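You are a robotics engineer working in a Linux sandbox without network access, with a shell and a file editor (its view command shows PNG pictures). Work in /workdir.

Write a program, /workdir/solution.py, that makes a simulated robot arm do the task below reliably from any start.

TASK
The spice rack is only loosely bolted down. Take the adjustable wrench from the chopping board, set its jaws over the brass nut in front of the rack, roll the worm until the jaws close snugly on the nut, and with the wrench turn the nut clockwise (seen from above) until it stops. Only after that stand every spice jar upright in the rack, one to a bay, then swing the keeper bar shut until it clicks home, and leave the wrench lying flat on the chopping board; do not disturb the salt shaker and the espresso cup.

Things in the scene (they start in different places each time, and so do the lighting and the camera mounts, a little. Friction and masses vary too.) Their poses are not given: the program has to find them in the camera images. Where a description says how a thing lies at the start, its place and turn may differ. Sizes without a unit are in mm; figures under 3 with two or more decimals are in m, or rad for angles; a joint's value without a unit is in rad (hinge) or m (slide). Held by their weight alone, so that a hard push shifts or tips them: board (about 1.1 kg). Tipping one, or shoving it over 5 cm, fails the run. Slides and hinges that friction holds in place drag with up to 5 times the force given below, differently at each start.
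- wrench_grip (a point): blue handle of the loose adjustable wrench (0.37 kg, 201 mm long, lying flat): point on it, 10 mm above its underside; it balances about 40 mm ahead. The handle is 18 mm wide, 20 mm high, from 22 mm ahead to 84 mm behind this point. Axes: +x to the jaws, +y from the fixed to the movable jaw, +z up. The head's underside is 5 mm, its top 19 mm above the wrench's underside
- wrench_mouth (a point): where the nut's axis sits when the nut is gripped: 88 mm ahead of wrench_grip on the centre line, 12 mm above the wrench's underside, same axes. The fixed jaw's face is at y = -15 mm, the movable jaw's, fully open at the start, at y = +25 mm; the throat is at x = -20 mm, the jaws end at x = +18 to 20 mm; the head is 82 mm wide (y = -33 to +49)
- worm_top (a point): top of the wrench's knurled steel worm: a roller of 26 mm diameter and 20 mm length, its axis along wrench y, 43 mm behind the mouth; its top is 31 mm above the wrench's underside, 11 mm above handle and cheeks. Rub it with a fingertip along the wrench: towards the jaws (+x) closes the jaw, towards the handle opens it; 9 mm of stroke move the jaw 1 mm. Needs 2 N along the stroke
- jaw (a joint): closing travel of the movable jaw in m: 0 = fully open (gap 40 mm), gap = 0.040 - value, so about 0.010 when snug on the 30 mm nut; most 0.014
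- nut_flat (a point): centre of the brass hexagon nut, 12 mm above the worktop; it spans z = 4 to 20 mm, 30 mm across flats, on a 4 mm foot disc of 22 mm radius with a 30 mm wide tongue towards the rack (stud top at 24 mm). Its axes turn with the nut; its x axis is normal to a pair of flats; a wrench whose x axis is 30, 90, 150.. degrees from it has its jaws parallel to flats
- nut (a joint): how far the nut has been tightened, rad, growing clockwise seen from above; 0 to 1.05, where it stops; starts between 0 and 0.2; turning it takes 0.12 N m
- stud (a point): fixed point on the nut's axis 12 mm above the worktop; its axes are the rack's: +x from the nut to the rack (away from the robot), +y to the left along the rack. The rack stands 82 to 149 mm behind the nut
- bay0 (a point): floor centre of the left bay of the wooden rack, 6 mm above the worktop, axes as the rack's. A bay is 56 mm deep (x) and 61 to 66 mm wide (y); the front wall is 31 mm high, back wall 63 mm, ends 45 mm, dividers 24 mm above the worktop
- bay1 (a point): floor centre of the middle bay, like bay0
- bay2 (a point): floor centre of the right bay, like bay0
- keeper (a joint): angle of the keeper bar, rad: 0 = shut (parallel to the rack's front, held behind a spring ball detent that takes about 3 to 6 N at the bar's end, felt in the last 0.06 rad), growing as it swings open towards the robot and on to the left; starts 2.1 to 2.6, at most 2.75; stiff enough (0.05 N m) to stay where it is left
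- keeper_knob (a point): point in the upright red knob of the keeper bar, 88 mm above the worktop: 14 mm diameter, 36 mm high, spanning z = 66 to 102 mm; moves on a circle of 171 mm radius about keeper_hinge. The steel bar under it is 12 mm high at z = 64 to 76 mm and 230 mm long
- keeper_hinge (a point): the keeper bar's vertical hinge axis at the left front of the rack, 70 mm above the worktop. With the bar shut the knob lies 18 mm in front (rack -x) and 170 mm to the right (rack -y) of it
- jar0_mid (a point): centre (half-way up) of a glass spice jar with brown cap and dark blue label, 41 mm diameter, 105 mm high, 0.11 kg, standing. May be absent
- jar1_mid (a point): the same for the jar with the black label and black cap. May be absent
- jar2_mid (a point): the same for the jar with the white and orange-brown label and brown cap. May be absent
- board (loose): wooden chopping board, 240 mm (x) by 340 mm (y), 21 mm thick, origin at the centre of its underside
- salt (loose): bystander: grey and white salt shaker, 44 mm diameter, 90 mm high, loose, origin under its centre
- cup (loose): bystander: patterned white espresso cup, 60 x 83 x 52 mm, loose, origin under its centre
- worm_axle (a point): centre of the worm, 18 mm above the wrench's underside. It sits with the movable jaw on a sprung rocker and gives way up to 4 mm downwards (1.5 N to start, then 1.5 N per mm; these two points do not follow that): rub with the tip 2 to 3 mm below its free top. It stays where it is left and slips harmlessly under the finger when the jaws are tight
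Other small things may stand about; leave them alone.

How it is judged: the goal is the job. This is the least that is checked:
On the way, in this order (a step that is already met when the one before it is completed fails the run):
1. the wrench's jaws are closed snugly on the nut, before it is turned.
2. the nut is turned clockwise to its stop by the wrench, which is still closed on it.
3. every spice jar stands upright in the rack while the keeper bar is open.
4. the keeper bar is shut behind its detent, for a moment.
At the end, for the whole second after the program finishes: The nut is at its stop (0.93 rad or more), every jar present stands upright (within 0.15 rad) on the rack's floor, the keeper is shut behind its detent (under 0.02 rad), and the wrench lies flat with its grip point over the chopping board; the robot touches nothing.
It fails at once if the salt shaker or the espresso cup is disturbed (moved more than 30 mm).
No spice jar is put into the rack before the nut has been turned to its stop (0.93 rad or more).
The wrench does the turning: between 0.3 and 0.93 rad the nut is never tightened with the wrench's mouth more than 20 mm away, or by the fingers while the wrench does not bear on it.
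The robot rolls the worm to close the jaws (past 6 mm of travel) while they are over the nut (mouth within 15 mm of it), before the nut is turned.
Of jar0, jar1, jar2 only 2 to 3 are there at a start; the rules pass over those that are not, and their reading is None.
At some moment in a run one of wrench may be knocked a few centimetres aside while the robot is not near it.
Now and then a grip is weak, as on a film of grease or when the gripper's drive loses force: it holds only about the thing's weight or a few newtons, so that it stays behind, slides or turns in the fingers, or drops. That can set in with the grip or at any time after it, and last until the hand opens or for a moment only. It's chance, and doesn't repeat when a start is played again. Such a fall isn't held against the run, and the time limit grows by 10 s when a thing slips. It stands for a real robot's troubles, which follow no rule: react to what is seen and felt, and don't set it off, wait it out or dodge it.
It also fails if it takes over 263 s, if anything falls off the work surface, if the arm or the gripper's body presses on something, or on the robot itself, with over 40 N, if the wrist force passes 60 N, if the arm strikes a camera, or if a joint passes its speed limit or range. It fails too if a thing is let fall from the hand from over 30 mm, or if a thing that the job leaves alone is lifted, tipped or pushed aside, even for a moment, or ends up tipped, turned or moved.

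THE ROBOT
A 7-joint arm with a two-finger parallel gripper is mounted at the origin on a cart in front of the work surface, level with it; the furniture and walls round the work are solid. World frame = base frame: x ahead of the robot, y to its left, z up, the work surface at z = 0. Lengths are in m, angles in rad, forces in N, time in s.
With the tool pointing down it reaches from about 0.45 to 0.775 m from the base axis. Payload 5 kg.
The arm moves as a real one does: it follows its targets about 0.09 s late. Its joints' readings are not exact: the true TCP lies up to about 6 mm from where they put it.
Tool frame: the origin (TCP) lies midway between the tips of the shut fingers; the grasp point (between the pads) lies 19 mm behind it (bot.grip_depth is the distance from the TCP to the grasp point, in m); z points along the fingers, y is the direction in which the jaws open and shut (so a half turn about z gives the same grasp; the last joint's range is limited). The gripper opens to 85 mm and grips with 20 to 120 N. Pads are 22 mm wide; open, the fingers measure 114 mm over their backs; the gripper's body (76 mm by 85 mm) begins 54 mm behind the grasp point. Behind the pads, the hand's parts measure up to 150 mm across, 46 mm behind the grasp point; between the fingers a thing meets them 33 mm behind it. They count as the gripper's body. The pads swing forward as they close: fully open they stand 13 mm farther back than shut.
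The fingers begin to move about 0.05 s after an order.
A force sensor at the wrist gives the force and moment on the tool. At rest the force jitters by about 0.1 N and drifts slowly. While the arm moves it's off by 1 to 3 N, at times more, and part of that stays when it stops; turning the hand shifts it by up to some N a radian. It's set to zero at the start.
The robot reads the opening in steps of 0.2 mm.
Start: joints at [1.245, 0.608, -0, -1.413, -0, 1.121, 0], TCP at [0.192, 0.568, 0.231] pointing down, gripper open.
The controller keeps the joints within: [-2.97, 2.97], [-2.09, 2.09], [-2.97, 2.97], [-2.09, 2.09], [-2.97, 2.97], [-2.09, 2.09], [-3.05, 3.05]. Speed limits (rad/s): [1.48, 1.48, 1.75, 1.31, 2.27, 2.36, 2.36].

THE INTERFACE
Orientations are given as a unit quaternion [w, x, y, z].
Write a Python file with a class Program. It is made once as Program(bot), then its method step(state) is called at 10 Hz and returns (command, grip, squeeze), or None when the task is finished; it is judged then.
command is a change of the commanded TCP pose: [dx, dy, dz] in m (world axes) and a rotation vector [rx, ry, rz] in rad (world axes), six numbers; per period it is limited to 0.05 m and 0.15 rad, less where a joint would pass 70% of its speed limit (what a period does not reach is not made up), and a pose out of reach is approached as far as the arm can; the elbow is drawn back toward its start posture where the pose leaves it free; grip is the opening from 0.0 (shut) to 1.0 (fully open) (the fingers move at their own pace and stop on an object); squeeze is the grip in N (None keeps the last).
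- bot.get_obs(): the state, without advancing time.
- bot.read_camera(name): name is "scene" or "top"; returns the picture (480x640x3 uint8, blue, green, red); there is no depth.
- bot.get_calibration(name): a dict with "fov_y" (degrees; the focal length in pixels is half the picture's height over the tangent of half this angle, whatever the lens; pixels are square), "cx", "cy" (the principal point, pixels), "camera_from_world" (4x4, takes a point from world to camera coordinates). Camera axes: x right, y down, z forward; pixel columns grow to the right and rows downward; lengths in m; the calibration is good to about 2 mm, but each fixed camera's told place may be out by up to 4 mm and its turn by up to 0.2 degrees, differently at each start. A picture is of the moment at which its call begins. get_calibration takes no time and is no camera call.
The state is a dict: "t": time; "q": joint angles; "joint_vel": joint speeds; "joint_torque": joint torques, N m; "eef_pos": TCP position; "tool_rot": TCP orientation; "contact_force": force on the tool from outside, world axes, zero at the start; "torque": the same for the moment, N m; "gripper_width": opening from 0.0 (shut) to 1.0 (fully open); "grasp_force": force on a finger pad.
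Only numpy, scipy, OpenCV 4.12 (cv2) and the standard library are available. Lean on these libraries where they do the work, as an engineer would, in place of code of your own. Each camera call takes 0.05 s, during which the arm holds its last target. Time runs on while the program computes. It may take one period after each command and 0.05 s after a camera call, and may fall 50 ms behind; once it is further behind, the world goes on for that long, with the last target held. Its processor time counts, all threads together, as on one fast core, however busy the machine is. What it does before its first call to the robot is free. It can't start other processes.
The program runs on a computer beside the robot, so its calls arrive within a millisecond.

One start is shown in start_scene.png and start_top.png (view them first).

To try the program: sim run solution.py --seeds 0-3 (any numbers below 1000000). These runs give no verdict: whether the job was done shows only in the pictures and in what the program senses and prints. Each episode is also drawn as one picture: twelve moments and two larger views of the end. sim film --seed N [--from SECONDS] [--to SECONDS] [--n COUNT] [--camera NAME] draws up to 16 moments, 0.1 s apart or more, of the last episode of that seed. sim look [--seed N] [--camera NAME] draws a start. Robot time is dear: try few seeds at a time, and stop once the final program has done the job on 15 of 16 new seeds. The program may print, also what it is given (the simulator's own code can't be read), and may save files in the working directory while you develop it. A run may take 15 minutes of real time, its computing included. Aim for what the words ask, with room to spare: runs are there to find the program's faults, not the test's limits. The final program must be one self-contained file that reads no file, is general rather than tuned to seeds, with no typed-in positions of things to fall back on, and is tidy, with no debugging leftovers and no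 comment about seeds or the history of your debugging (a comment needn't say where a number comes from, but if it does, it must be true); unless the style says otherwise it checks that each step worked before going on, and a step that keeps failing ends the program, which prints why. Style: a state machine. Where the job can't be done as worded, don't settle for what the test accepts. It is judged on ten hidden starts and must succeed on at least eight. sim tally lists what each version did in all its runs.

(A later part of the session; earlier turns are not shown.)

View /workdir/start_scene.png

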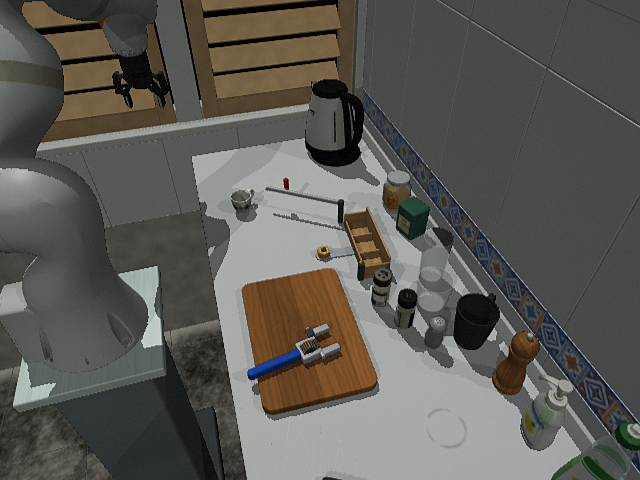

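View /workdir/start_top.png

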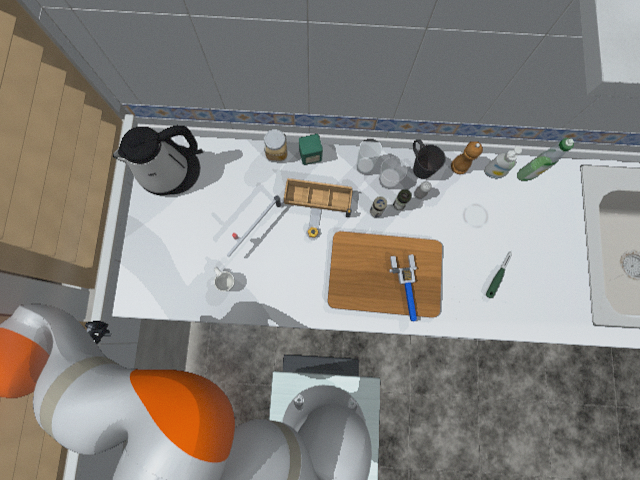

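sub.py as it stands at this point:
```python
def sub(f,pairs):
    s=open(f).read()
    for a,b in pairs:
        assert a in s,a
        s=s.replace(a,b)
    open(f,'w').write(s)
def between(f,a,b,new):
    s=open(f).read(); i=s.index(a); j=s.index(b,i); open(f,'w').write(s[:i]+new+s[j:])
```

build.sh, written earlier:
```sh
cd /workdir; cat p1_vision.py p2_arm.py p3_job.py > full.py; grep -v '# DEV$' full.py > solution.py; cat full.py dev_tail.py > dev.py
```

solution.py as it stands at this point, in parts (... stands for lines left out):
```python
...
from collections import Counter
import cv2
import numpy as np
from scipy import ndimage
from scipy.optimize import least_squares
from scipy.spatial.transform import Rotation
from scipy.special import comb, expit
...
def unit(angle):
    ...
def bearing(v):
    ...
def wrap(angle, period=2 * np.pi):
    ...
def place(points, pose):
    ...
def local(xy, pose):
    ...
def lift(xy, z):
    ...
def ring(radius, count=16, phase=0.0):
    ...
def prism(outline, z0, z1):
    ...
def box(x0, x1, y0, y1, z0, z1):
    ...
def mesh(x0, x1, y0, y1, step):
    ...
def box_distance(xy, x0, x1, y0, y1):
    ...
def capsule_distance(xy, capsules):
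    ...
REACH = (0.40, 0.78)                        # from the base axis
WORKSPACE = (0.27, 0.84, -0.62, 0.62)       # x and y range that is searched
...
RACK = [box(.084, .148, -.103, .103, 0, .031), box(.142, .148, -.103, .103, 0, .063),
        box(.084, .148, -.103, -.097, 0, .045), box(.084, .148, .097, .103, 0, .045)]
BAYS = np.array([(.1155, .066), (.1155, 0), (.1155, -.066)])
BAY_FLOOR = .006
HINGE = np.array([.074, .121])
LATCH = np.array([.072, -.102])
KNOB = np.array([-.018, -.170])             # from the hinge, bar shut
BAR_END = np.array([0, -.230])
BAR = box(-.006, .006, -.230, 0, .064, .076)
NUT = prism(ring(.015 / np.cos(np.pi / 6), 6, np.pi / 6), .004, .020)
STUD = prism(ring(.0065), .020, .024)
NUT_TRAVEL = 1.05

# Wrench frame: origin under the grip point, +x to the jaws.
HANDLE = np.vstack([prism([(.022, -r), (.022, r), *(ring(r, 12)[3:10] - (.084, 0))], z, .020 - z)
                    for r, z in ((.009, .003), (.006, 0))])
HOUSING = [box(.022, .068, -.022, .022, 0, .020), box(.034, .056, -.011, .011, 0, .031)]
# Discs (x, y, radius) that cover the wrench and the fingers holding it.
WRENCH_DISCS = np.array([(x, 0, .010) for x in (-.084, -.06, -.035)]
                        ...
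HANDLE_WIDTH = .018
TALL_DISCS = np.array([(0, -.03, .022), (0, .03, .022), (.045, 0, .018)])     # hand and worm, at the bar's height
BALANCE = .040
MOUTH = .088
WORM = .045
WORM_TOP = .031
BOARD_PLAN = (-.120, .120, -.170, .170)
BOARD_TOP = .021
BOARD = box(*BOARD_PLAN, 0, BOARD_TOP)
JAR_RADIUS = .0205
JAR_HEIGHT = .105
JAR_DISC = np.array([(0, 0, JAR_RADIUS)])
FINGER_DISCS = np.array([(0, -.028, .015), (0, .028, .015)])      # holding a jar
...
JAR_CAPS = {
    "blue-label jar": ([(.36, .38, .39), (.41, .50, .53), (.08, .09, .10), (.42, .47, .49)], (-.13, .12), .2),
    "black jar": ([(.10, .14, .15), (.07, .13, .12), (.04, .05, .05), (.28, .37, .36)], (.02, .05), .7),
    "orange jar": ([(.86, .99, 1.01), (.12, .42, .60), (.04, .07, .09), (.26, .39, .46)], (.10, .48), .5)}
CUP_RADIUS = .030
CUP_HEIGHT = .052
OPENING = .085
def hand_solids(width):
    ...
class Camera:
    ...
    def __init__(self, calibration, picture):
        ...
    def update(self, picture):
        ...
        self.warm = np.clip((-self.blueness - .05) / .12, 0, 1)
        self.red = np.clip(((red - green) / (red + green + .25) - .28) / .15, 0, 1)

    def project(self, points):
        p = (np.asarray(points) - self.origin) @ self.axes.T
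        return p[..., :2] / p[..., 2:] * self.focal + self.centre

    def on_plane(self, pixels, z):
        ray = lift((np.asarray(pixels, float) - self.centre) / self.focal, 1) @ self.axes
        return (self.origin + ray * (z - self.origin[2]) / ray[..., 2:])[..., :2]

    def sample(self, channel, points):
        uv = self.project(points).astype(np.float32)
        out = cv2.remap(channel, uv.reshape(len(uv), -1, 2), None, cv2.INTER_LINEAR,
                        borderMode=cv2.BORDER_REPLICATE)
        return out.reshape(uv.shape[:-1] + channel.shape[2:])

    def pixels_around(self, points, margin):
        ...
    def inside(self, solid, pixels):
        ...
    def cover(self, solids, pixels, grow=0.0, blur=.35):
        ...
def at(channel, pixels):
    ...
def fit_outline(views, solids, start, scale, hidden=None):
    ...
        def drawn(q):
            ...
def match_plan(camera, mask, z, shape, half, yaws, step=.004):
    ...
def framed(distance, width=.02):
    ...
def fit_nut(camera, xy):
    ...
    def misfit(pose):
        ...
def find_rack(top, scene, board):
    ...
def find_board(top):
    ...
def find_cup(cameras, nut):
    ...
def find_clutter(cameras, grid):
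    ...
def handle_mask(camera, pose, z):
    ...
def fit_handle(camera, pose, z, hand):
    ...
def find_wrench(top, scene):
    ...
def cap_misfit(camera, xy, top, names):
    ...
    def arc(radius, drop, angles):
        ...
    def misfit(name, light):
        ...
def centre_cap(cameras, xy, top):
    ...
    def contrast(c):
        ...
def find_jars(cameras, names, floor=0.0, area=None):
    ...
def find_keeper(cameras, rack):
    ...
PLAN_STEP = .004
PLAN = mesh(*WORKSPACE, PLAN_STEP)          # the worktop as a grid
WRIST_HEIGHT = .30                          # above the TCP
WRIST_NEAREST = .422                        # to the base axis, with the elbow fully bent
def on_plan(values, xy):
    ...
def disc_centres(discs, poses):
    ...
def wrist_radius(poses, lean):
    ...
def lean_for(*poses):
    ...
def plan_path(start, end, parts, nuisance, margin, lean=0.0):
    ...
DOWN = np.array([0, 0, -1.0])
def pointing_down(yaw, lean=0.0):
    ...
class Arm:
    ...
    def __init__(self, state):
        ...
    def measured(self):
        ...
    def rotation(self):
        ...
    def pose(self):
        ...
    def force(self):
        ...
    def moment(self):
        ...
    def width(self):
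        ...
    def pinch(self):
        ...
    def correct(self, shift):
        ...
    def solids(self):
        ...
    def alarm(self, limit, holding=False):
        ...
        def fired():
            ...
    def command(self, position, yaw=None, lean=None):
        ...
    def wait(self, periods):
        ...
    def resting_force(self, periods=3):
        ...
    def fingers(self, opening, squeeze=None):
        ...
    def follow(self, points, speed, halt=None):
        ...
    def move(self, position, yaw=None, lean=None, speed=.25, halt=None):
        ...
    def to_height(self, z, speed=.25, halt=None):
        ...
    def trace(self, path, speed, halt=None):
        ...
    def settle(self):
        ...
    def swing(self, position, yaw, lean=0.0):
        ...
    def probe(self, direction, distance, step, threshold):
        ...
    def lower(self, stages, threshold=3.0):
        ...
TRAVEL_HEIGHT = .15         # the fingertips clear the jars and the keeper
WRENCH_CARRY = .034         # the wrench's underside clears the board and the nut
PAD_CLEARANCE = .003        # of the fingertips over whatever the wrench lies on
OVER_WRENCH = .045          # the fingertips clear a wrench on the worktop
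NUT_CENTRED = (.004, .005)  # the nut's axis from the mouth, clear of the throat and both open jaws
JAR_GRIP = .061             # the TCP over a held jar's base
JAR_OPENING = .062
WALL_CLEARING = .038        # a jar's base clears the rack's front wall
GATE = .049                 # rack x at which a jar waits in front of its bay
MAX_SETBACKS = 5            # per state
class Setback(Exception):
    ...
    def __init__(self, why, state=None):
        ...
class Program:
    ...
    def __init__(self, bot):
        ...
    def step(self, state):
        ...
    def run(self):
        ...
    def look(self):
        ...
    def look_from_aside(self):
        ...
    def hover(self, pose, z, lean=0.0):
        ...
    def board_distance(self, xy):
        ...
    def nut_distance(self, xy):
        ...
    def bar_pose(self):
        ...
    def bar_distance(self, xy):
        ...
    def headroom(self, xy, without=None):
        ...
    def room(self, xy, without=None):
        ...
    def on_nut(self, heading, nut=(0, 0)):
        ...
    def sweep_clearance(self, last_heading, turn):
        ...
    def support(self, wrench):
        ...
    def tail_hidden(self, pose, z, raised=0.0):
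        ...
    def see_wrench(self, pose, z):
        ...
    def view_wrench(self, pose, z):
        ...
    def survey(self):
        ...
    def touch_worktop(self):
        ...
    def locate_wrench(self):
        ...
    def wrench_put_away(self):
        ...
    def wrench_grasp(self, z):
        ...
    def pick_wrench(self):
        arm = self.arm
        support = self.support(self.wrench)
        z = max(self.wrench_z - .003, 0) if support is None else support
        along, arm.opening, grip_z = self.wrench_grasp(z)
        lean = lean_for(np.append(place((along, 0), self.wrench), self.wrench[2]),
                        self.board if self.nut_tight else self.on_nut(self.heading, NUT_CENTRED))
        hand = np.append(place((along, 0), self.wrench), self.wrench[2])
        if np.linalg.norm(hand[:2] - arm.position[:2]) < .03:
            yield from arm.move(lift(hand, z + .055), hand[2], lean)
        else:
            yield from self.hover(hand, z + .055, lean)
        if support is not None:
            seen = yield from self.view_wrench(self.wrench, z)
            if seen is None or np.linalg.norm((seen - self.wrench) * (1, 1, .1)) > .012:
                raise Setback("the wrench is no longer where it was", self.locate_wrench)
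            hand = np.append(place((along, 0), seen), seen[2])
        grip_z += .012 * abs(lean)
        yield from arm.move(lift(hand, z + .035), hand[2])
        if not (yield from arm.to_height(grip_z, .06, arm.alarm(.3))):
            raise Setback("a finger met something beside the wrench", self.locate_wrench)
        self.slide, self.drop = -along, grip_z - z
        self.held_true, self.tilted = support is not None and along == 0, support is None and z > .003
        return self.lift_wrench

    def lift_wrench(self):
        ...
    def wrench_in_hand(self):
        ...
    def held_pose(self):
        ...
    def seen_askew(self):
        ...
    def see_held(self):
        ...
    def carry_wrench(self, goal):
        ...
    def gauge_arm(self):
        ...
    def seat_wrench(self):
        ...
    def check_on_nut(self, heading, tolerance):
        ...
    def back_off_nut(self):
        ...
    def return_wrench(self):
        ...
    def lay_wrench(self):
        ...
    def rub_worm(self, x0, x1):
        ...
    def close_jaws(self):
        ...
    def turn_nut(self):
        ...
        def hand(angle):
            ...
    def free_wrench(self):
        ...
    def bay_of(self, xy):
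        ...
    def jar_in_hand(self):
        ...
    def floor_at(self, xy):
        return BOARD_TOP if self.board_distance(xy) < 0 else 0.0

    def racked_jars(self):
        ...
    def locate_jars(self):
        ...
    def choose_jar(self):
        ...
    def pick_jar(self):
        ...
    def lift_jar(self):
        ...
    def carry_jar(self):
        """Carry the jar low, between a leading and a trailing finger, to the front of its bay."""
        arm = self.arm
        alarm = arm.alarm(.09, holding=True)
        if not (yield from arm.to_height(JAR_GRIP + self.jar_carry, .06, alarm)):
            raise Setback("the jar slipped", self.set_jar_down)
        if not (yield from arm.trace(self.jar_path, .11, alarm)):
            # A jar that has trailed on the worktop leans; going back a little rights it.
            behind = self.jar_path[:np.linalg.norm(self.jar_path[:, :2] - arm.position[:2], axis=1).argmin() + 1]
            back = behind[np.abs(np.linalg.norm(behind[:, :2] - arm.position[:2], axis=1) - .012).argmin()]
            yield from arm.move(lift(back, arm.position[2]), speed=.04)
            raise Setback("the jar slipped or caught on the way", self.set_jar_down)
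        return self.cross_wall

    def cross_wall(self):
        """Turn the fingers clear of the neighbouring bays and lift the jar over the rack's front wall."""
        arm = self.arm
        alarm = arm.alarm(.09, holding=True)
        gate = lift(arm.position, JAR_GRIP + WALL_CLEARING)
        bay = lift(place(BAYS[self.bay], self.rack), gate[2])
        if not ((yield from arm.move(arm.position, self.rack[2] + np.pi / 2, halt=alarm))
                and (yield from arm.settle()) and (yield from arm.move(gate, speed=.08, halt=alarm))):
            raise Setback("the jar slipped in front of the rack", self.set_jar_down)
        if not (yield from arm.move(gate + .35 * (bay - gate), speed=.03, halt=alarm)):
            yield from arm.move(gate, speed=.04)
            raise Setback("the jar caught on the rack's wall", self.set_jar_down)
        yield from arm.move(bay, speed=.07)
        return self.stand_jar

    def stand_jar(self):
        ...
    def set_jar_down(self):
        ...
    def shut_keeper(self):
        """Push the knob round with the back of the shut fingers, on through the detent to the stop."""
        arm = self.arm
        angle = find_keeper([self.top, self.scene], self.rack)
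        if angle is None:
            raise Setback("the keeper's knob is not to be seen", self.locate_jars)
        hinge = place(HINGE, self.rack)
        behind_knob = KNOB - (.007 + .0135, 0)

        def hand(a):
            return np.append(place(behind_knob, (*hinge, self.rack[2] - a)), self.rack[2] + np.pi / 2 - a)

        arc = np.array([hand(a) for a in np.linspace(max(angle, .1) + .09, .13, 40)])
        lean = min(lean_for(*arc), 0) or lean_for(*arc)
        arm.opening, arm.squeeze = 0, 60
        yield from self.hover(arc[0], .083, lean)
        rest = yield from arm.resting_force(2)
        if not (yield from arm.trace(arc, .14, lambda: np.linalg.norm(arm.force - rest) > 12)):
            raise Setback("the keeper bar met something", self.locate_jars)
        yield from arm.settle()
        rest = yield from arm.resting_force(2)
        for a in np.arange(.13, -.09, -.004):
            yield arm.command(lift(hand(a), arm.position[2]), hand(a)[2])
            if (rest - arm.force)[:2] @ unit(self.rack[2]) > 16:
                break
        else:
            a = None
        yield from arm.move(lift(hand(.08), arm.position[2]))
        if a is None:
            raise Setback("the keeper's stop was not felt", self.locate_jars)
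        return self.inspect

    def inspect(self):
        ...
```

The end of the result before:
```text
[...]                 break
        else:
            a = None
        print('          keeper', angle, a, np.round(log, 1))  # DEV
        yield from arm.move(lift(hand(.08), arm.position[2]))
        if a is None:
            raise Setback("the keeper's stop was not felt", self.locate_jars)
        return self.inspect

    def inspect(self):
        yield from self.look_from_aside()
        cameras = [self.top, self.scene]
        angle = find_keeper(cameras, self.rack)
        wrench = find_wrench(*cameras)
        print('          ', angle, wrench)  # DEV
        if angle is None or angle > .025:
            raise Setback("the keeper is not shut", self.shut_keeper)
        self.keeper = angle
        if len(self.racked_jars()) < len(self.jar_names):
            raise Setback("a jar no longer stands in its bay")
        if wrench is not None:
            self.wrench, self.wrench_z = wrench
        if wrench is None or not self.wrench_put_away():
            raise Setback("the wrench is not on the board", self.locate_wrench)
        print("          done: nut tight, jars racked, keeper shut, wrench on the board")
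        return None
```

```bash
cd /workdir && cat > e.py <<'EOF'
from sub import sub
sub('p3_job.py', [
("        lean = min(lean_for(*arc), 0) or lean_for(*arc)\n", ""),
("yield from self.hover(arc[0], .083, lean)", "yield from self.hover(arc[0], .083, lean_for(*arc))"),
("""            if (rest - arm.force)[:2] @ unit(self.rack[2]) > 16:
                break
        else:
            a = None
""", """            stopped = (rest - arm.force)[:2] @ unit(self.rack[2]) > 16
            if stopped:
                break
"""),
("""        if a is None:
            raise Setback("the keeper's stop""", """        if not stopped:
            raise Setback("the keeper's stop"""),
("""        lean = lean_for(np.append(place((along, 0), self.wrench), self.wrench[2]),
                        self.board if self.nut_tight else self.on_nut(self.heading, NUT_CENTRED))
        hand = np.append(place((along, 0), self.wrench), self.wrench[2])
""", """        hand = np.append(place((along, 0), self.wrench), self.wrench[2])
        lean = lean_for(hand, self.board if self.nut_tight else self.on_nut(self.heading, NUT_CENTRED))
"""),
])
EOF
python e.py && sh build.sh && awk 'length>120{print FILENAME": "FNR": "length}' solution.py; python -m pyflakes solution.py 2>&1 | head; python - <<'EOF'
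import re,ast
s=open('/workdir/solution.py').read()
t=ast.parse(s)
names=set()
for n in ast.walk(t):
    if isinstance(n,(ast.FunctionDef,ast.ClassDef)): names.add(n.name)
    if isinstance(n,ast.Name) and isinstance(n.ctx,ast.Store): names.add(n.id)
    if isinstance(n,ast.Attribute) and isinstance(n.ctx,ast.Store): names.add(n.attr)
print([n for n in names if len(re.findall(r'\b'+n+r'\b',s))<2])
EOF
sim run dev.py --seeds 30 > o30.txt 2>&1; cut -c1-170 o30.txt | grep -v rub
```

```text
['on_plane']
seed 30: ran (138.87 s, 1.12 s of it while the program computed)
  peaks (forces smoothed over 0.04 s; joint_speed as a share of its limit): {'wrist_N': 25.64, 'joint_speed': 0.51}
  printed:
       0.0 s  survey
               [0.5927 0.0657 0.0217] -0.196 h -0.7 [ 0.4329 -0.1885 -0.029 ] [ 0.3848 -0.1916  0.0492] {'blue-label jar': array([ 0.637, -0.272]), 'orange jar': array([ 
       0.1 s  touch_worktop
       8.7 s  pick_wrench
              see [-0.8  1.  -1.9] 0.92
      13.7 s  lift_wrench
              see [-0.4  0.3 -0.8] 0.92
      15.0 s  gauge_arm
              see [-0.1 -0.9 -4.7] 0.9
              see [0.2 0.  8.6] 0.91
              fit [ 0.2326 -0.5825 -0.4465] [0.0139] [ 4.3002  0.631  -3.4283]
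      20.0 s  seat_wrench
              down 0.0040517126515710565
              felt 7.323253224972603
              felt 5.597315991020394
              see [ 1.3 -0.2 -0.6] 0.91
      28.1 s  close_jaws
              see [ 2.4 -1.  -3.3] 0.9
              see [ 2.4 -1.  -2.2] 0.91
              see [ 2.4 -1.  -2.2] 0.91
              see [ 2.7 -1.7  7.7] 0.91
              see [ 2.6 -1.9  9. ] 0.91
              see [ 2.4 -2.   6.5] 0.91
      40.3 s  turn_nut
              stop -0.072 8.7 [ 8.8  8.6  8.8  8.2  9.7 10.9 11.5 12.9]
              see [-0.5 -0.3  5.2] 0.89
      50.3 s  free_wrench
              see [ 0.3  0.1 -8.2] 0.92
              see [ -0.    5.7 -11.2] 0.92
      58.1 s  lift_wrench
      59.9 s  return_wrench
      63.5 s  lay_wrench
              see [ 0.8 -0.4 22. ] 0.91
      68.8 s  choose_jar
               blue-label jar -1.05 0.07 0.43 True
               orange jar 0.52 0.12 0.3 True
      69.1 s  pick_jar
      73.5 s  lift_jar
              weight 1.32
              setback: the jar did not come along firmly
      77.9 s  lift_jar
              weight 1.37
      80.1 s  carry_jar
      84.0 s  cross_wall
      89.1 s  stand_jar
              floor 0.0003352480896190446 0.03999180327868852
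      93.8 s  choose_jar
               blue-label jar -0.79 0.05 0.4 True
      93.9 s  pick_jar
      99.3 s  lift_jar
              weight 1.33
     101.5 s  carry_jar
     105.8 s  cross_wall
     110.9 s  stand_jar
              floor -2.9013702413621667e-05 0.03999180327868852
     115.7 s  choose_jar
     115.7 s  locate_jars
               {'blue-label jar': array([ 0.1135, -0.063 ]), 'orange jar': array([0.1135, 0.002 ])}
     119.3 s  shut_keeper
              keeper 2.2382453301010696 -0.030000000000000138 [-0.2  0.3 -0.2 -0.3 -0.1  0.4 -0.1 -0.1  0.2 -0.2 -0.   0.  -0.1  0.  -0.1 -0.   0.1 -0.4  0.   0.1 -0.1  0
     10.9 16. ]
     133.6 s  inspect
               -0.01049790274950293 (array([ 0.4283, -0.1794, -0.9803]), np.float64(0.020154151447316356))
              done: nut tight, jars racked, keeper shut, wrench on the board
    log 0.04447
seed 30 drawn, picture: /workdir/pics/film_67_30.png
1 run
```

```bash
cd /workdir && cat > e.py <<'EOF'
from sub import sub
sub('p1_vision.py', [("""    def on_plane(self, pixels, z):
        ray = lift((np.asarray(pixels, float) - self.centre) / self.focal, 1) @ self.axes
        return (self.origin + ray * (z - self.origin[2]) / ray[..., 2:])[..., :2]

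""","")])
EOF
python e.py && sh build.sh && grep -n "DBG\|DEV\|print(" solution.py; md5sum solution.py; sim run solution.py --seeds 200-205 > f1.txt 2>&1; grep -v ' s  [a-z_]*$' f1.txt | cut -c1-170
```

```text
725:            print(f"{self.arm.state['t']:6.1f} s  {name}")
731:                print(f"          {'giving up' if state is None else 'setback'}: {setback}")
1352:        print("          done: nut tight, jars racked, keeper shut, wrench on the board")
fd6919c35a3c23647e91152c7fb66ca2  solution.py
seed 200: ran (159.22 s, 0.97 s of it while the program computed)
  peaks (forces smoothed over 0.04 s; joint_speed as a share of its limit): {'wrist_N': 24.15, 'joint_speed': 0.48}
  printed:
              setback: the jar did not come along firmly
              done: nut tight, jars racked, keeper shut, wrench on the board
seed 201: ran (166.34 s, 1.34 s of it while the program computed)
  peaks (forces smoothed over 0.04 s; joint_speed as a share of its limit): {'wrist_N': 24.15, 'joint_speed': 0.58}
  printed:
              setback: the jar slipped in front of the rack
              setback: the jar was not felt to meet the bay's floor
              setback: the jar slipped in front of the rack
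              done: nut tight, jars racked, keeper shut, wrench on the board
seed 202: ran (148.33 s, 0.93 s of it while the program computed)
  peaks (forces smoothed over 0.04 s; joint_speed as a share of its limit): {'wrist_N': 36.75, 'joint_speed': 0.58}
  printed:
              setback: the wrench did not come up level
              setback: the wrench did not come up level
              setback: the wrench slipped or caught on the way
              done: nut tight, jars racked, keeper shut, wrench on the board
seed 203: ran (158.9 s, 0.9 s of it while the program computed)
  peaks (forces smoothed over 0.04 s; joint_speed as a share of its limit): {'wrist_N': 22.5, 'joint_speed': 0.44}
  printed:
              setback: the wrench did not come up level
              done: nut tight, jars racked, keeper shut, wrench on the board
seed 204: ran (136.47 s, 0.82 s of it while the program computed)
  peaks (forces smoothed over 0.04 s; joint_speed as a share of its limit): {'wrist_N': 21.47, 'joint_speed': 0.53}
  printed:
              done: nut tight, jars racked, keeper shut, wrench on the board
seed 205: ran (148.55 s, 1.05 s of it while the program computed)
  peaks (forces smoothed over 0.04 s; joint_speed as a share of its limit): {'wrist_N': 24.28, 'joint_speed': 0.55}
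  printed:
              done: nut tight, jars racked, keeper shut, wrench on the board
seed 200 drawn, picture: /workdir/pics/film_73_200.png
seed 201 drawn, picture: /workdir/pics/film_73_201.png
seed 202 drawn, picture: /workdir/pics/film_73_202.png
seed 203 drawn, picture: /workdir/pics/film_73_203.png
seed 204 drawn, picture: /workdir/pics/film_73_204.png
seed 205 drawn, picture: /workdir/pics/film_73_205.png
6 run
```

View /workdir/pics/film_73_200.png

View /workdir/pics/film_73_201.png

View /workdir/pics/film_73_202.png

```bash
cd /workdir && awk '/^seed 201/,/^seed 203/' f1.txt | cut -c1-120
```

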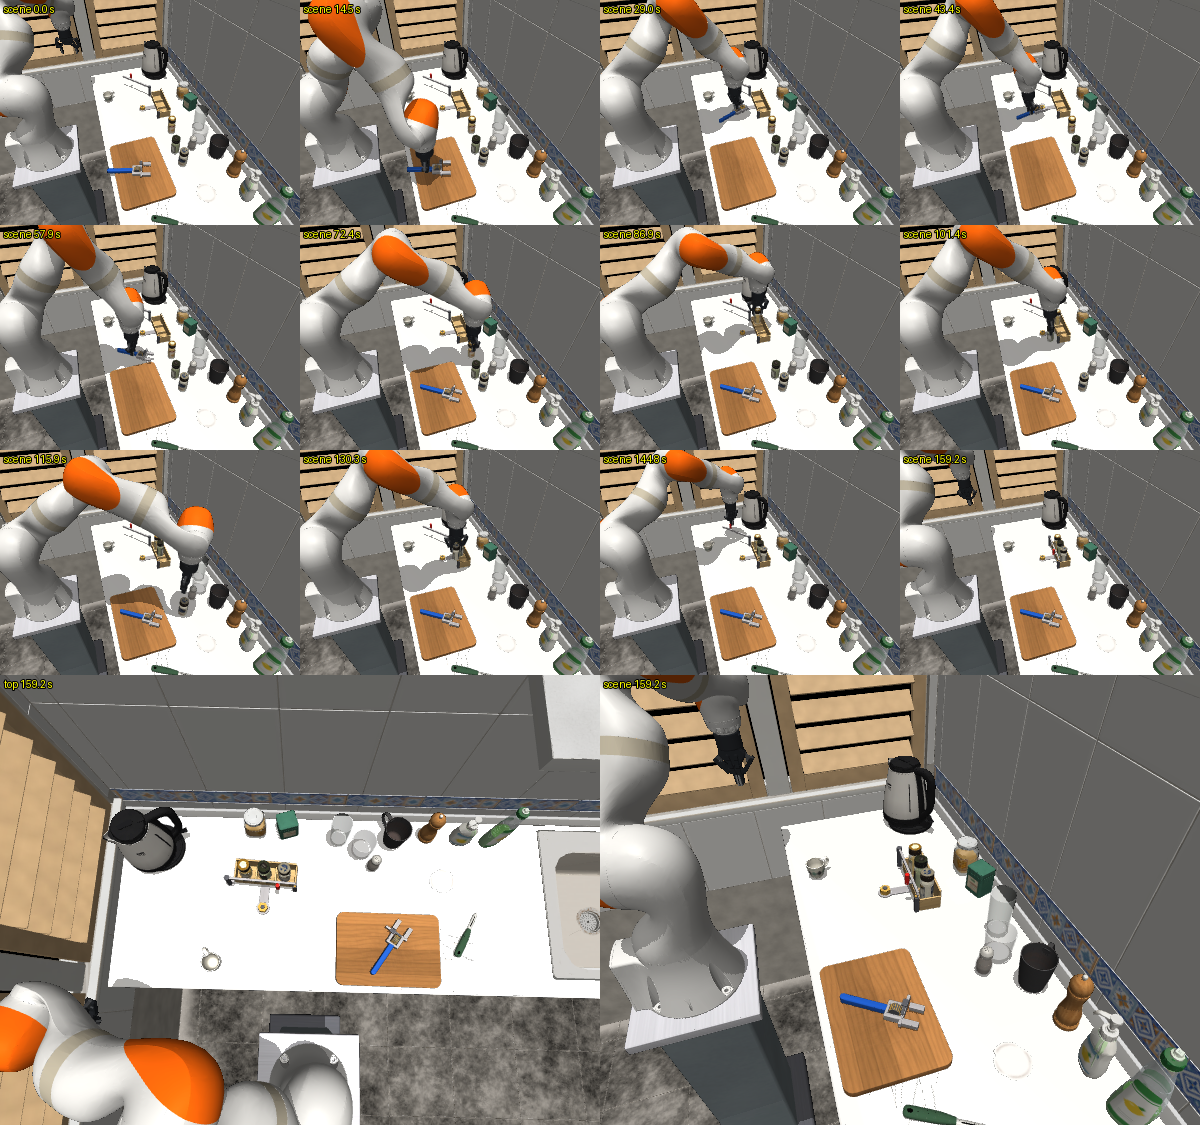

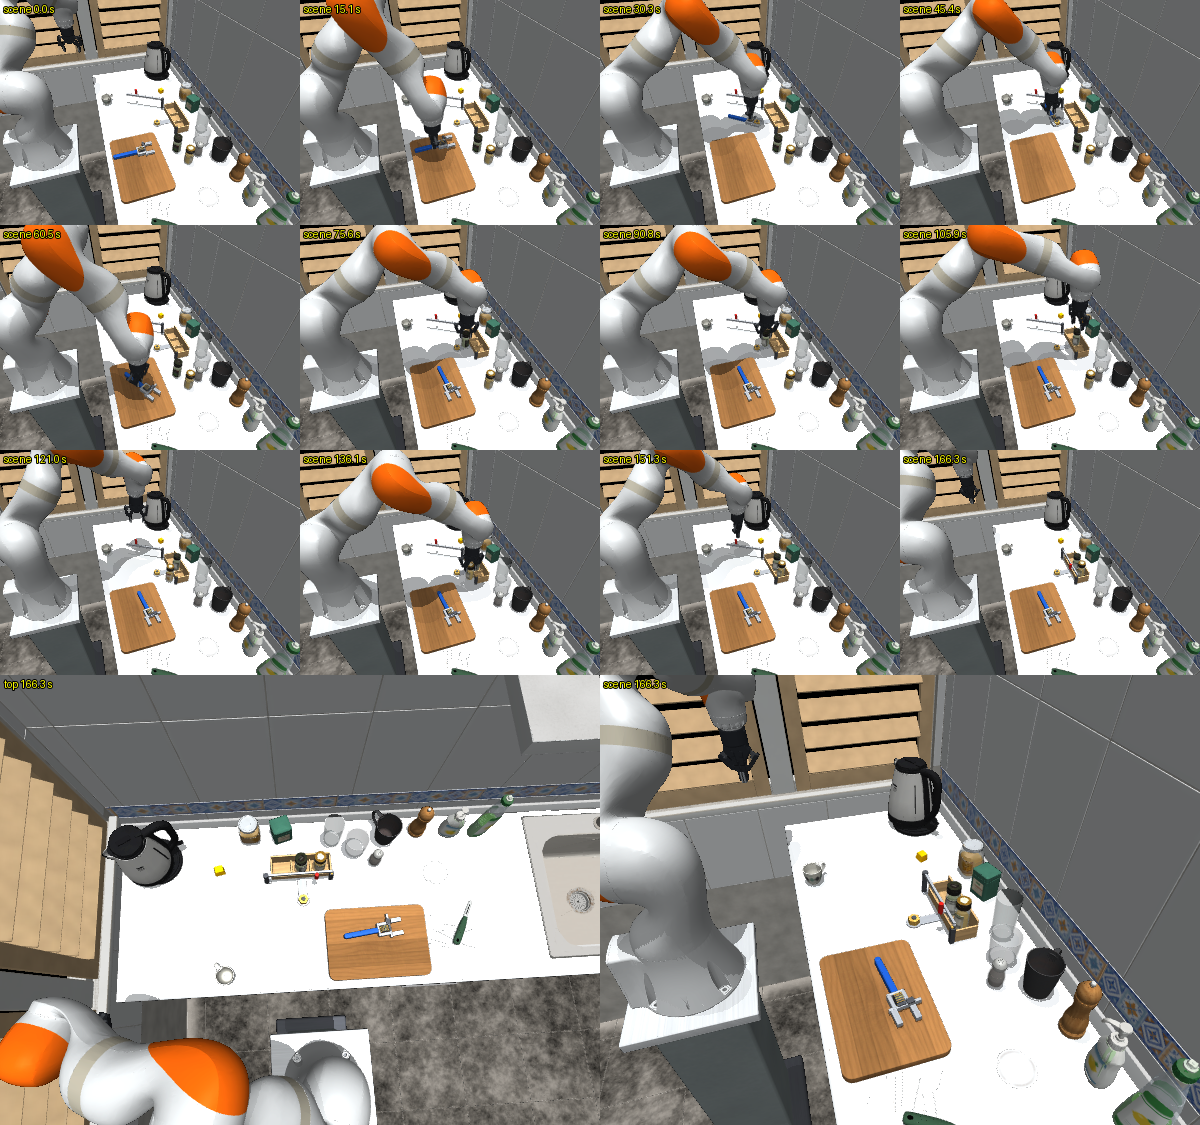

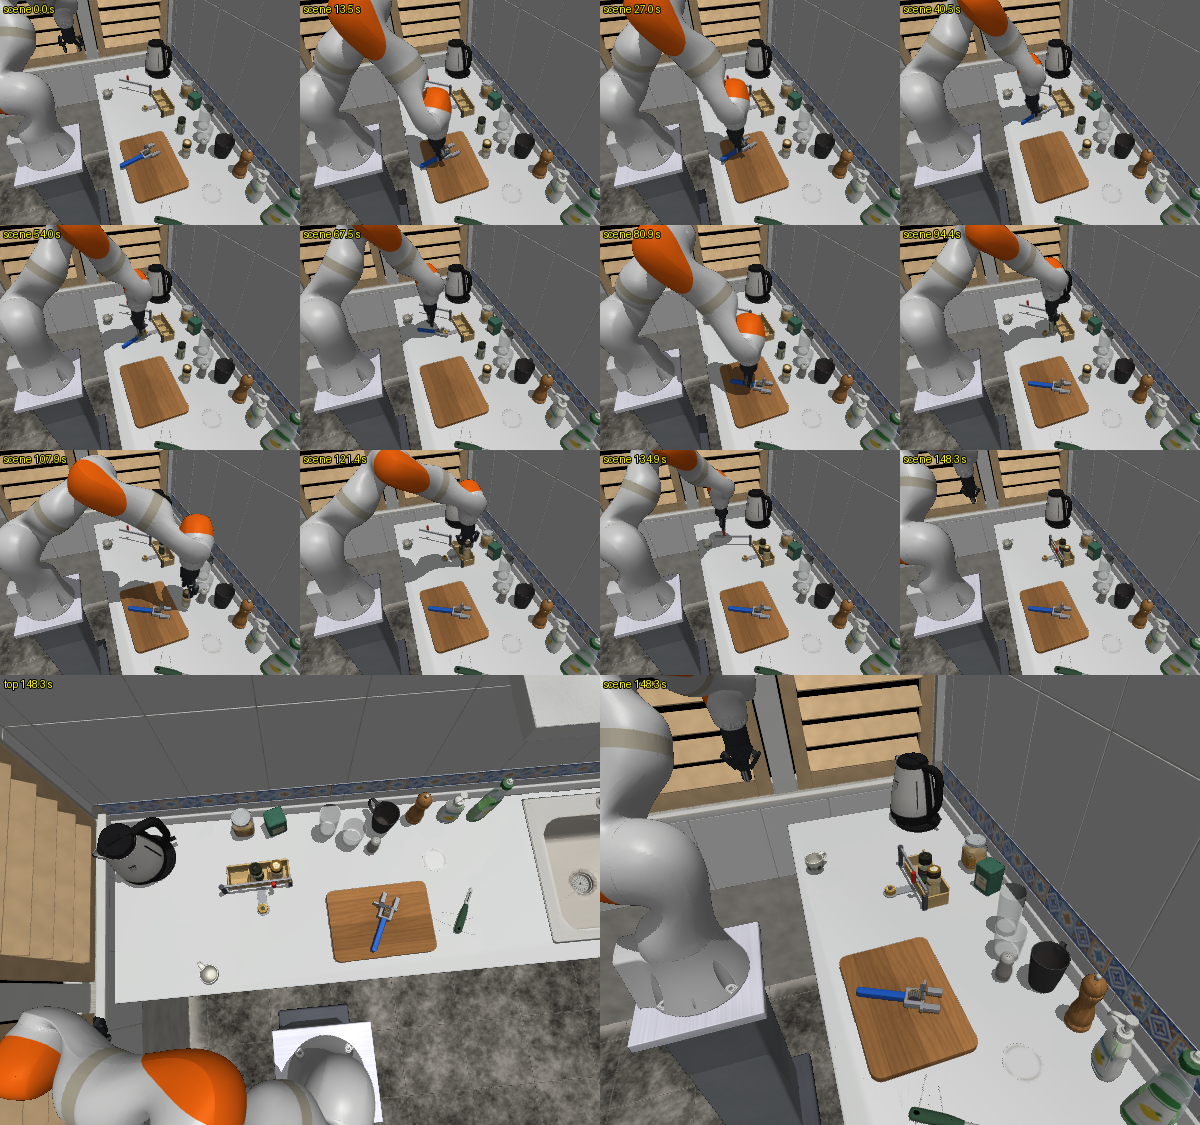

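```text
seed 201: ran (166.34 s, 1.34 s of it while the program computed)
  peaks (forces smoothed over 0.04 s; joint_speed as a share of its limit): {'wrist_N': 24.15, 'joint_speed': 0.58}
  printed:
       0.0 s  survey
       0.1 s  touch_worktop
       8.7 s  pick_wrench
      13.2 s  lift_wrench
      14.5 s  gauge_arm
      18.6 s  seat_wrench
      26.6 s  close_jaws
      38.8 s  turn_nut
      48.7 s  free_wrench
      53.9 s  lift_wrench
      55.7 s  return_wrench
      59.2 s  lay_wrench
      64.4 s  choose_jar
      64.7 s  pick_jar
      68.3 s  lift_jar
      70.5 s  carry_jar
      73.6 s  cross_wall
              setback: the jar slipped in front of the rack
      75.2 s  set_jar_down
      76.9 s  locate_jars
      80.7 s  choose_jar
      81.2 s  pick_jar
      86.6 s  lift_jar
      88.8 s  carry_jar
      89.1 s  cross_wall
      94.2 s  stand_jar
              setback: the jar was not felt to meet the bay's floor
      98.9 s  locate_jars
     102.4 s  choose_jar
     102.7 s  pick_jar
     109.2 s  lift_jar
     111.4 s  carry_jar
     114.9 s  cross_wall
              setback: the jar slipped in front of the rack
     116.5 s  set_jar_down
     118.9 s  locate_jars
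     122.9 s  choose_jar
     123.3 s  pick_jar
     129.8 s  lift_jar
     132.0 s  carry_jar
     133.8 s  cross_wall
     138.9 s  stand_jar
     143.6 s  choose_jar
     143.6 s  locate_jars
     147.3 s  shut_keeper
     161.0 s  inspect
              done: nut tight, jars racked, keeper shut, wrench on the board
seed 202: ran (148.33 s, 0.93 s of it while the program computed)
  peaks (forces smoothed over 0.04 s; joint_speed as a share of its limit): {'wrist_N': 36.75, 'joint_speed': 0.58}
  printed:
       0.0 s  survey
       0.1 s  touch_worktop
       7.8 s  pick_wrench
      12.3 s  lift_wrench
              setback: the wrench did not come up level
      13.4 s  lay_wrench
      15.4 s  pick_wrench
      17.0 s  lift_wrench
              setback: the wrench did not come up level
      18.3 s  lay_wrench
      22.6 s  pick_wrench
      24.2 s  lift_wrench
      25.5 s  gauge_arm
              setback: the wrench slipped or caught on the way
      26.4 s  lay_wrench
      29.9 s  pick_wrench
      31.5 s  lift_wrench
      32.8 s  gauge_arm
      37.4 s  seat_wrench
      45.3 s  close_jaws
      57.5 s  turn_nut
      67.1 s  free_wrench
      73.1 s  lift_wrench
      74.9 s  return_wrench
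      78.9 s  lay_wrench
      83.6 s  choose_jar
      83.8 s  pick_jar
      87.6 s  lift_jar
      89.8 s  carry_jar
      93.9 s  cross_wall
      99.0 s  stand_jar
     103.8 s  choose_jar
     103.9 s  pick_jar
     108.6 s  lift_jar
     110.8 s  carry_jar
     115.9 s  cross_wall
     121.0 s  stand_jar
     125.8 s  choose_jar
     125.8 s  locate_jars
     129.0 s  shut_keeper
     143.4 s  inspect
              done: nut tight, jars racked, keeper shut, wrench on the board
seed 203: ran (158.9 s, 0.9 s of it while the program computed)
seed 201 drawn, picture: /workdir/pics/film_73_201.png
seed 202 drawn, picture: /workdir/pics/film_73_202.png
seed 203 drawn, picture: /workdir/pics/film_73_203.png
```

```bash
cd /workdir && sim film --seed 201 --from 89 --to 99 --n 12; cp $(ls -t pics/*201* | head -1) a201.png; sim run dev.py --seeds 201 > o201.txt 2>&1; sed -n '/choose_jar/,$p' o201.txt | cut -c1-150; cat lg.py
```

View /workdir/a201.png

```text
picture: /workdir/pics/part_0_201.png
      64.8 s  choose_jar
               black jar -0.35 0.02 0.22 True
               orange jar 1.05 0.06 0.44 True
      65.1 s  pick_jar
      68.7 s  lift_jar
              weight 0.54
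      70.9 s  carry_jar
      74.0 s  cross_wall
      79.1 s  stand_jar
              floor 0.0004618004431097833 0.03999180327868852
      83.8 s  choose_jar
               orange jar 0.0 0.01 0.33 True
      83.9 s  pick_jar
      88.3 s  lift_jar
              weight 1.65
      90.5 s  carry_jar
      94.0 s  cross_wall
      99.1 s  stand_jar
              floor 9.830736829247178e-05 0.03999180327868852
     103.9 s  choose_jar
     103.9 s  locate_jars
               {'black jar': array([0.1155, 0.    ]), 'orange jar': array([ 0.1155, -0.066 ])}
     107.6 s  shut_keeper
              keeper 2.1148847407729083 -0.02200000000000013 [-0.   0.   0.   0.3  0.1  0.2  0.4  0.2 -0.1 -0.2 -0.5 -0.1 -0.3 -0.2  0.1  0.1  0.1 -0.
     121.3 s  inspect
               -0.013661069403975601 (array([ 0.4622, -0.1931, -1.441 ]), np.float64(0.02449797441977747))
              done: nut tight, jars racked, keeper shut, wrench on the board
    log 0.07372
seed 201 drawn, picture: /workdir/pics/film_74_201.png
1 run
import pickle,sys,numpy as np
np.set_printoptions(suppress=True,linewidth=200,precision=2)
log,pics=pickle.load(open(f'/workdir/logs/{sys.argv[1]}.pkl','rb'))
a,b=map(float,sys.argv[2:4]); k=int(sys.argv[4]) if len(sys.argv)>4 else 1
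for st,c in log[::k]:
    if a<=st['t']<=b: print('%.1f'%st['t'],((st['eef_pos']+c[3])*1e3).round(1),(c[0]*1e3).round(1),'%.2f'%c[1],st['contact_force'].round(1),st['torque'],'%.1f %.0f'%(st['gripper_width']*85,st['grasp_force']))
```

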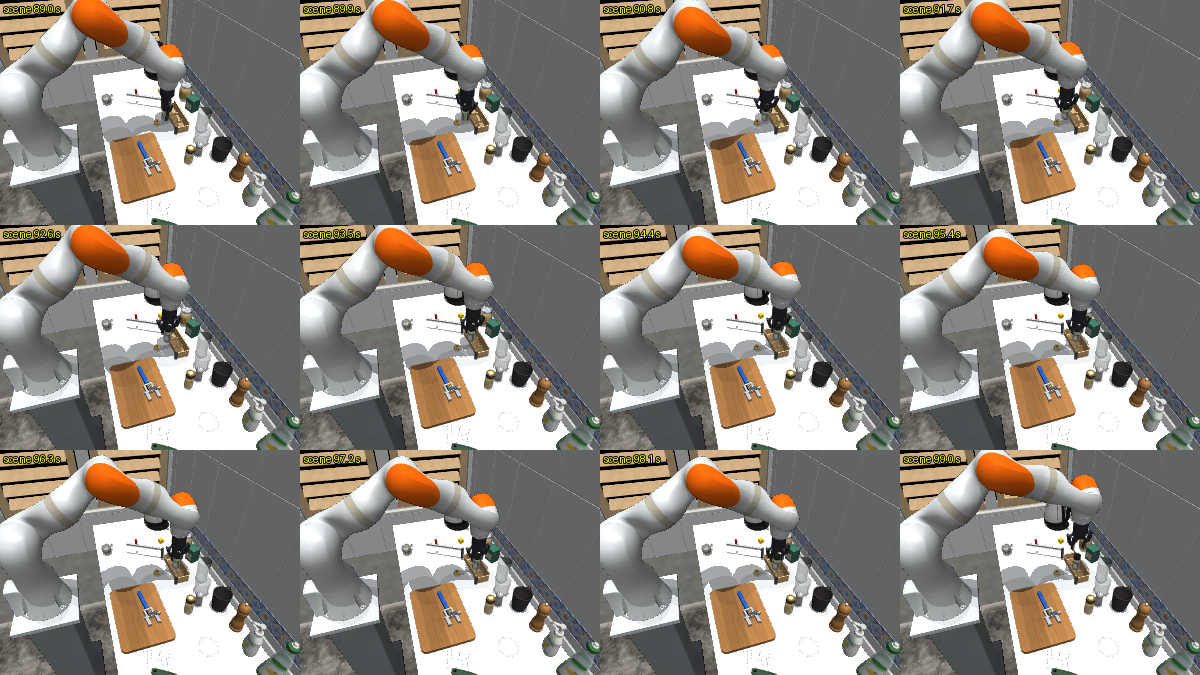

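```bash
cd /workdir && cat > t20.py <<'EOF'
import pickle,glob,os,numpy as np
from scipy.spatial.transform import Rotation as R
np.set_printoptions(suppress=True,linewidth=200,precision=3)
for f in sorted(glob.glob('logs/*.pkl'),key=os.path.getmtime)[-22:]:
    log,_=pickle.load(open(f,'rb')); log=log[1:]
    t=np.array([s['t'] for s,c in log]); pos=np.array([c[0] for s,c in log]); yaw=np.array([c[1] for s,c in log])
    w=np.array([s['gripper_width']*85 for s,c in log]); p=np.array([s['grasp_force'] for s,c in log])
    m=np.array([R.from_quat(np.roll(s['tool_rot'],-1)).inv().apply(s['torque']) for s,c in log])
    turning=(np.linalg.norm(np.diff(pos,axis=0),axis=1)<1e-6)&(np.abs(np.diff(yaw))>1e-4)&(np.abs(w[1:]-41)<3)
    out=[]
    for i in np.flatnonzero(turning[1:]&~turning[:-1])+1:
        d=np.linalg.norm(m[i:i+36]-m[i],axis=1); two=np.minimum(d[1:],d[:-1])
        out.append('%.0fs %.3f@%d p%.2f'%(t[i],two.max(),two.argmax(),p[i:i+36].min()/p[i]))
    print(f,out)
EOF
python t20.py
```

```text
logs/0.03611.pkl []
logs/0.05423.pkl []
logs/0.05838.pkl []
logs/0.04502.pkl []
logs/0.02321.pkl []
logs/0.03717.pkl ['86s 0.042@5 p1.00', '107s 0.032@6 p1.00']
logs/0.06419.pkl ['73s 0.035@16 p1.00', '95s 0.040@30 p1.00', '121s 0.047@19 p1.00']
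logs/0.02301.pkl ['83s 0.040@21 p1.00', '105s 0.031@2 p1.00', '127s 0.035@27 p1.00']
logs/0.07815.pkl ['128s 0.028@26 p1.00', '149s 0.041@22 p1.00', '170s 0.033@9 p1.00']
logs/0.07018.pkl ['83s 0.069@18 p1.00', '106s 0.055@32 p1.00']
logs/0.04451.pkl ['73s 0.029@14 p1.00', '104s 0.033@15 p1.00']
logs/0.01174.pkl ['82s 0.034@26 p1.00', '105s 0.037@6 p1.00', '128s 0.020@34 p1.00']
logs/0.02058.pkl ['97s 0.065@28 p1.00', '118s 0.052@26 p1.00', '141s 0.058@24 p1.00']
logs/0.09438.pkl ['83s 0.049@13 p1.00', '107s 0.041@17 p1.00', '129s 0.037@18 p1.00']
logs/0.00922.pkl ['76s 0.031@10 p1.00', '97s 0.045@17 p1.00', '119s 0.054@23 p1.00']
logs/0.04854.pkl ['70s 0.041@12 p1.00', '91s 0.037@24 p1.00', '113s 0.046@21 p1.00']
logs/0.02676.pkl ['75s 0.066@21 p1.00', '98s 0.067@31 p1.00', '122s 0.076@14 p1.00']
logs/0.04399.pkl ['82s 0.046@22 p1.00', '102s 0.050@2 p1.00']
logs/0.05542.pkl ['79s 0.043@34 p1.00', '98s 0.526@34 p0.37', '117s 0.036@10 p1.00']
logs/0.02761.pkl ['105s 0.036@23 p1.00', '128s 0.038@12 p1.00', '148s 0.053@4 p1.00']
logs/0.04447.pkl ['84s 0.037@33 p1.00', '106s 0.043@18 p1.00']
logs/0.07372.pkl ['74s 0.037@8 p1.00', '94s 0.044@29 p1.00']
```

```bash
cd /workdir && cat > e.py <<'EOF'
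from sub import sub
sub('p3_job.py', [
("""        alarm = arm.alarm(.09, holding=True)
        gate = lift(arm.position, JAR_GRIP + WALL_CLEARING)
        bay = lift(place(BAYS[self.bay], self.rack), gate[2])
        if not ((yield from arm.move(arm.position, self.rack[2] + np.pi / 2, halt=alarm))
                and (yield from arm.settle()) and (yield from arm.move(gate, speed=.08, halt=alarm))):
""", """        gate = lift(arm.position, JAR_GRIP + WALL_CLEARING)
        bay = lift(place(BAYS[self.bay], self.rack), gate[2])
        # Turning shifts the sensor's zero, so the alarm is coarse for the turn and set afresh after it.
        turned = ((yield from arm.move(arm.position, self.rack[2] + np.pi / 2, halt=arm.alarm(.2, holding=True)))
                  and (yield from arm.settle()))
        alarm = arm.alarm(.09, holding=True)
        if not turned or not (yield from arm.move(gate, speed=.08, halt=alarm)):
"""),
("""        return BOARD_TOP if self.board_distance(xy) < 0 else 0.0
""", """        if self.board_distance(xy) < 0:
            return BOARD_TOP
        return TONGUE_TOP if self.nut_distance(xy) < 0 else 0.0
"""),
])
sub('p1_vision.py', [("NUT_TRAVEL = 1.05\n", "TONGUE_TOP = .004\nNUT_TRAVEL = 1.05\n")])
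EOF
python e.py && sh build.sh && awk 'length>120{print FNR": "length}' solution.py; python - <<'EOF'
import cv2,numpy as np
ims=[cv2.imread(f'/workdir/pics/film_73_{s}.png') for s in (203,204,205)]
cv2.imwrite('/workdir/a.png',np.vstack([np.hstack([cv2.resize(i[:225,:300],(600,450)),i[675:,600:],i[675:,:600]]) for i in ims]))
EOF
```

View /workdir/a.png

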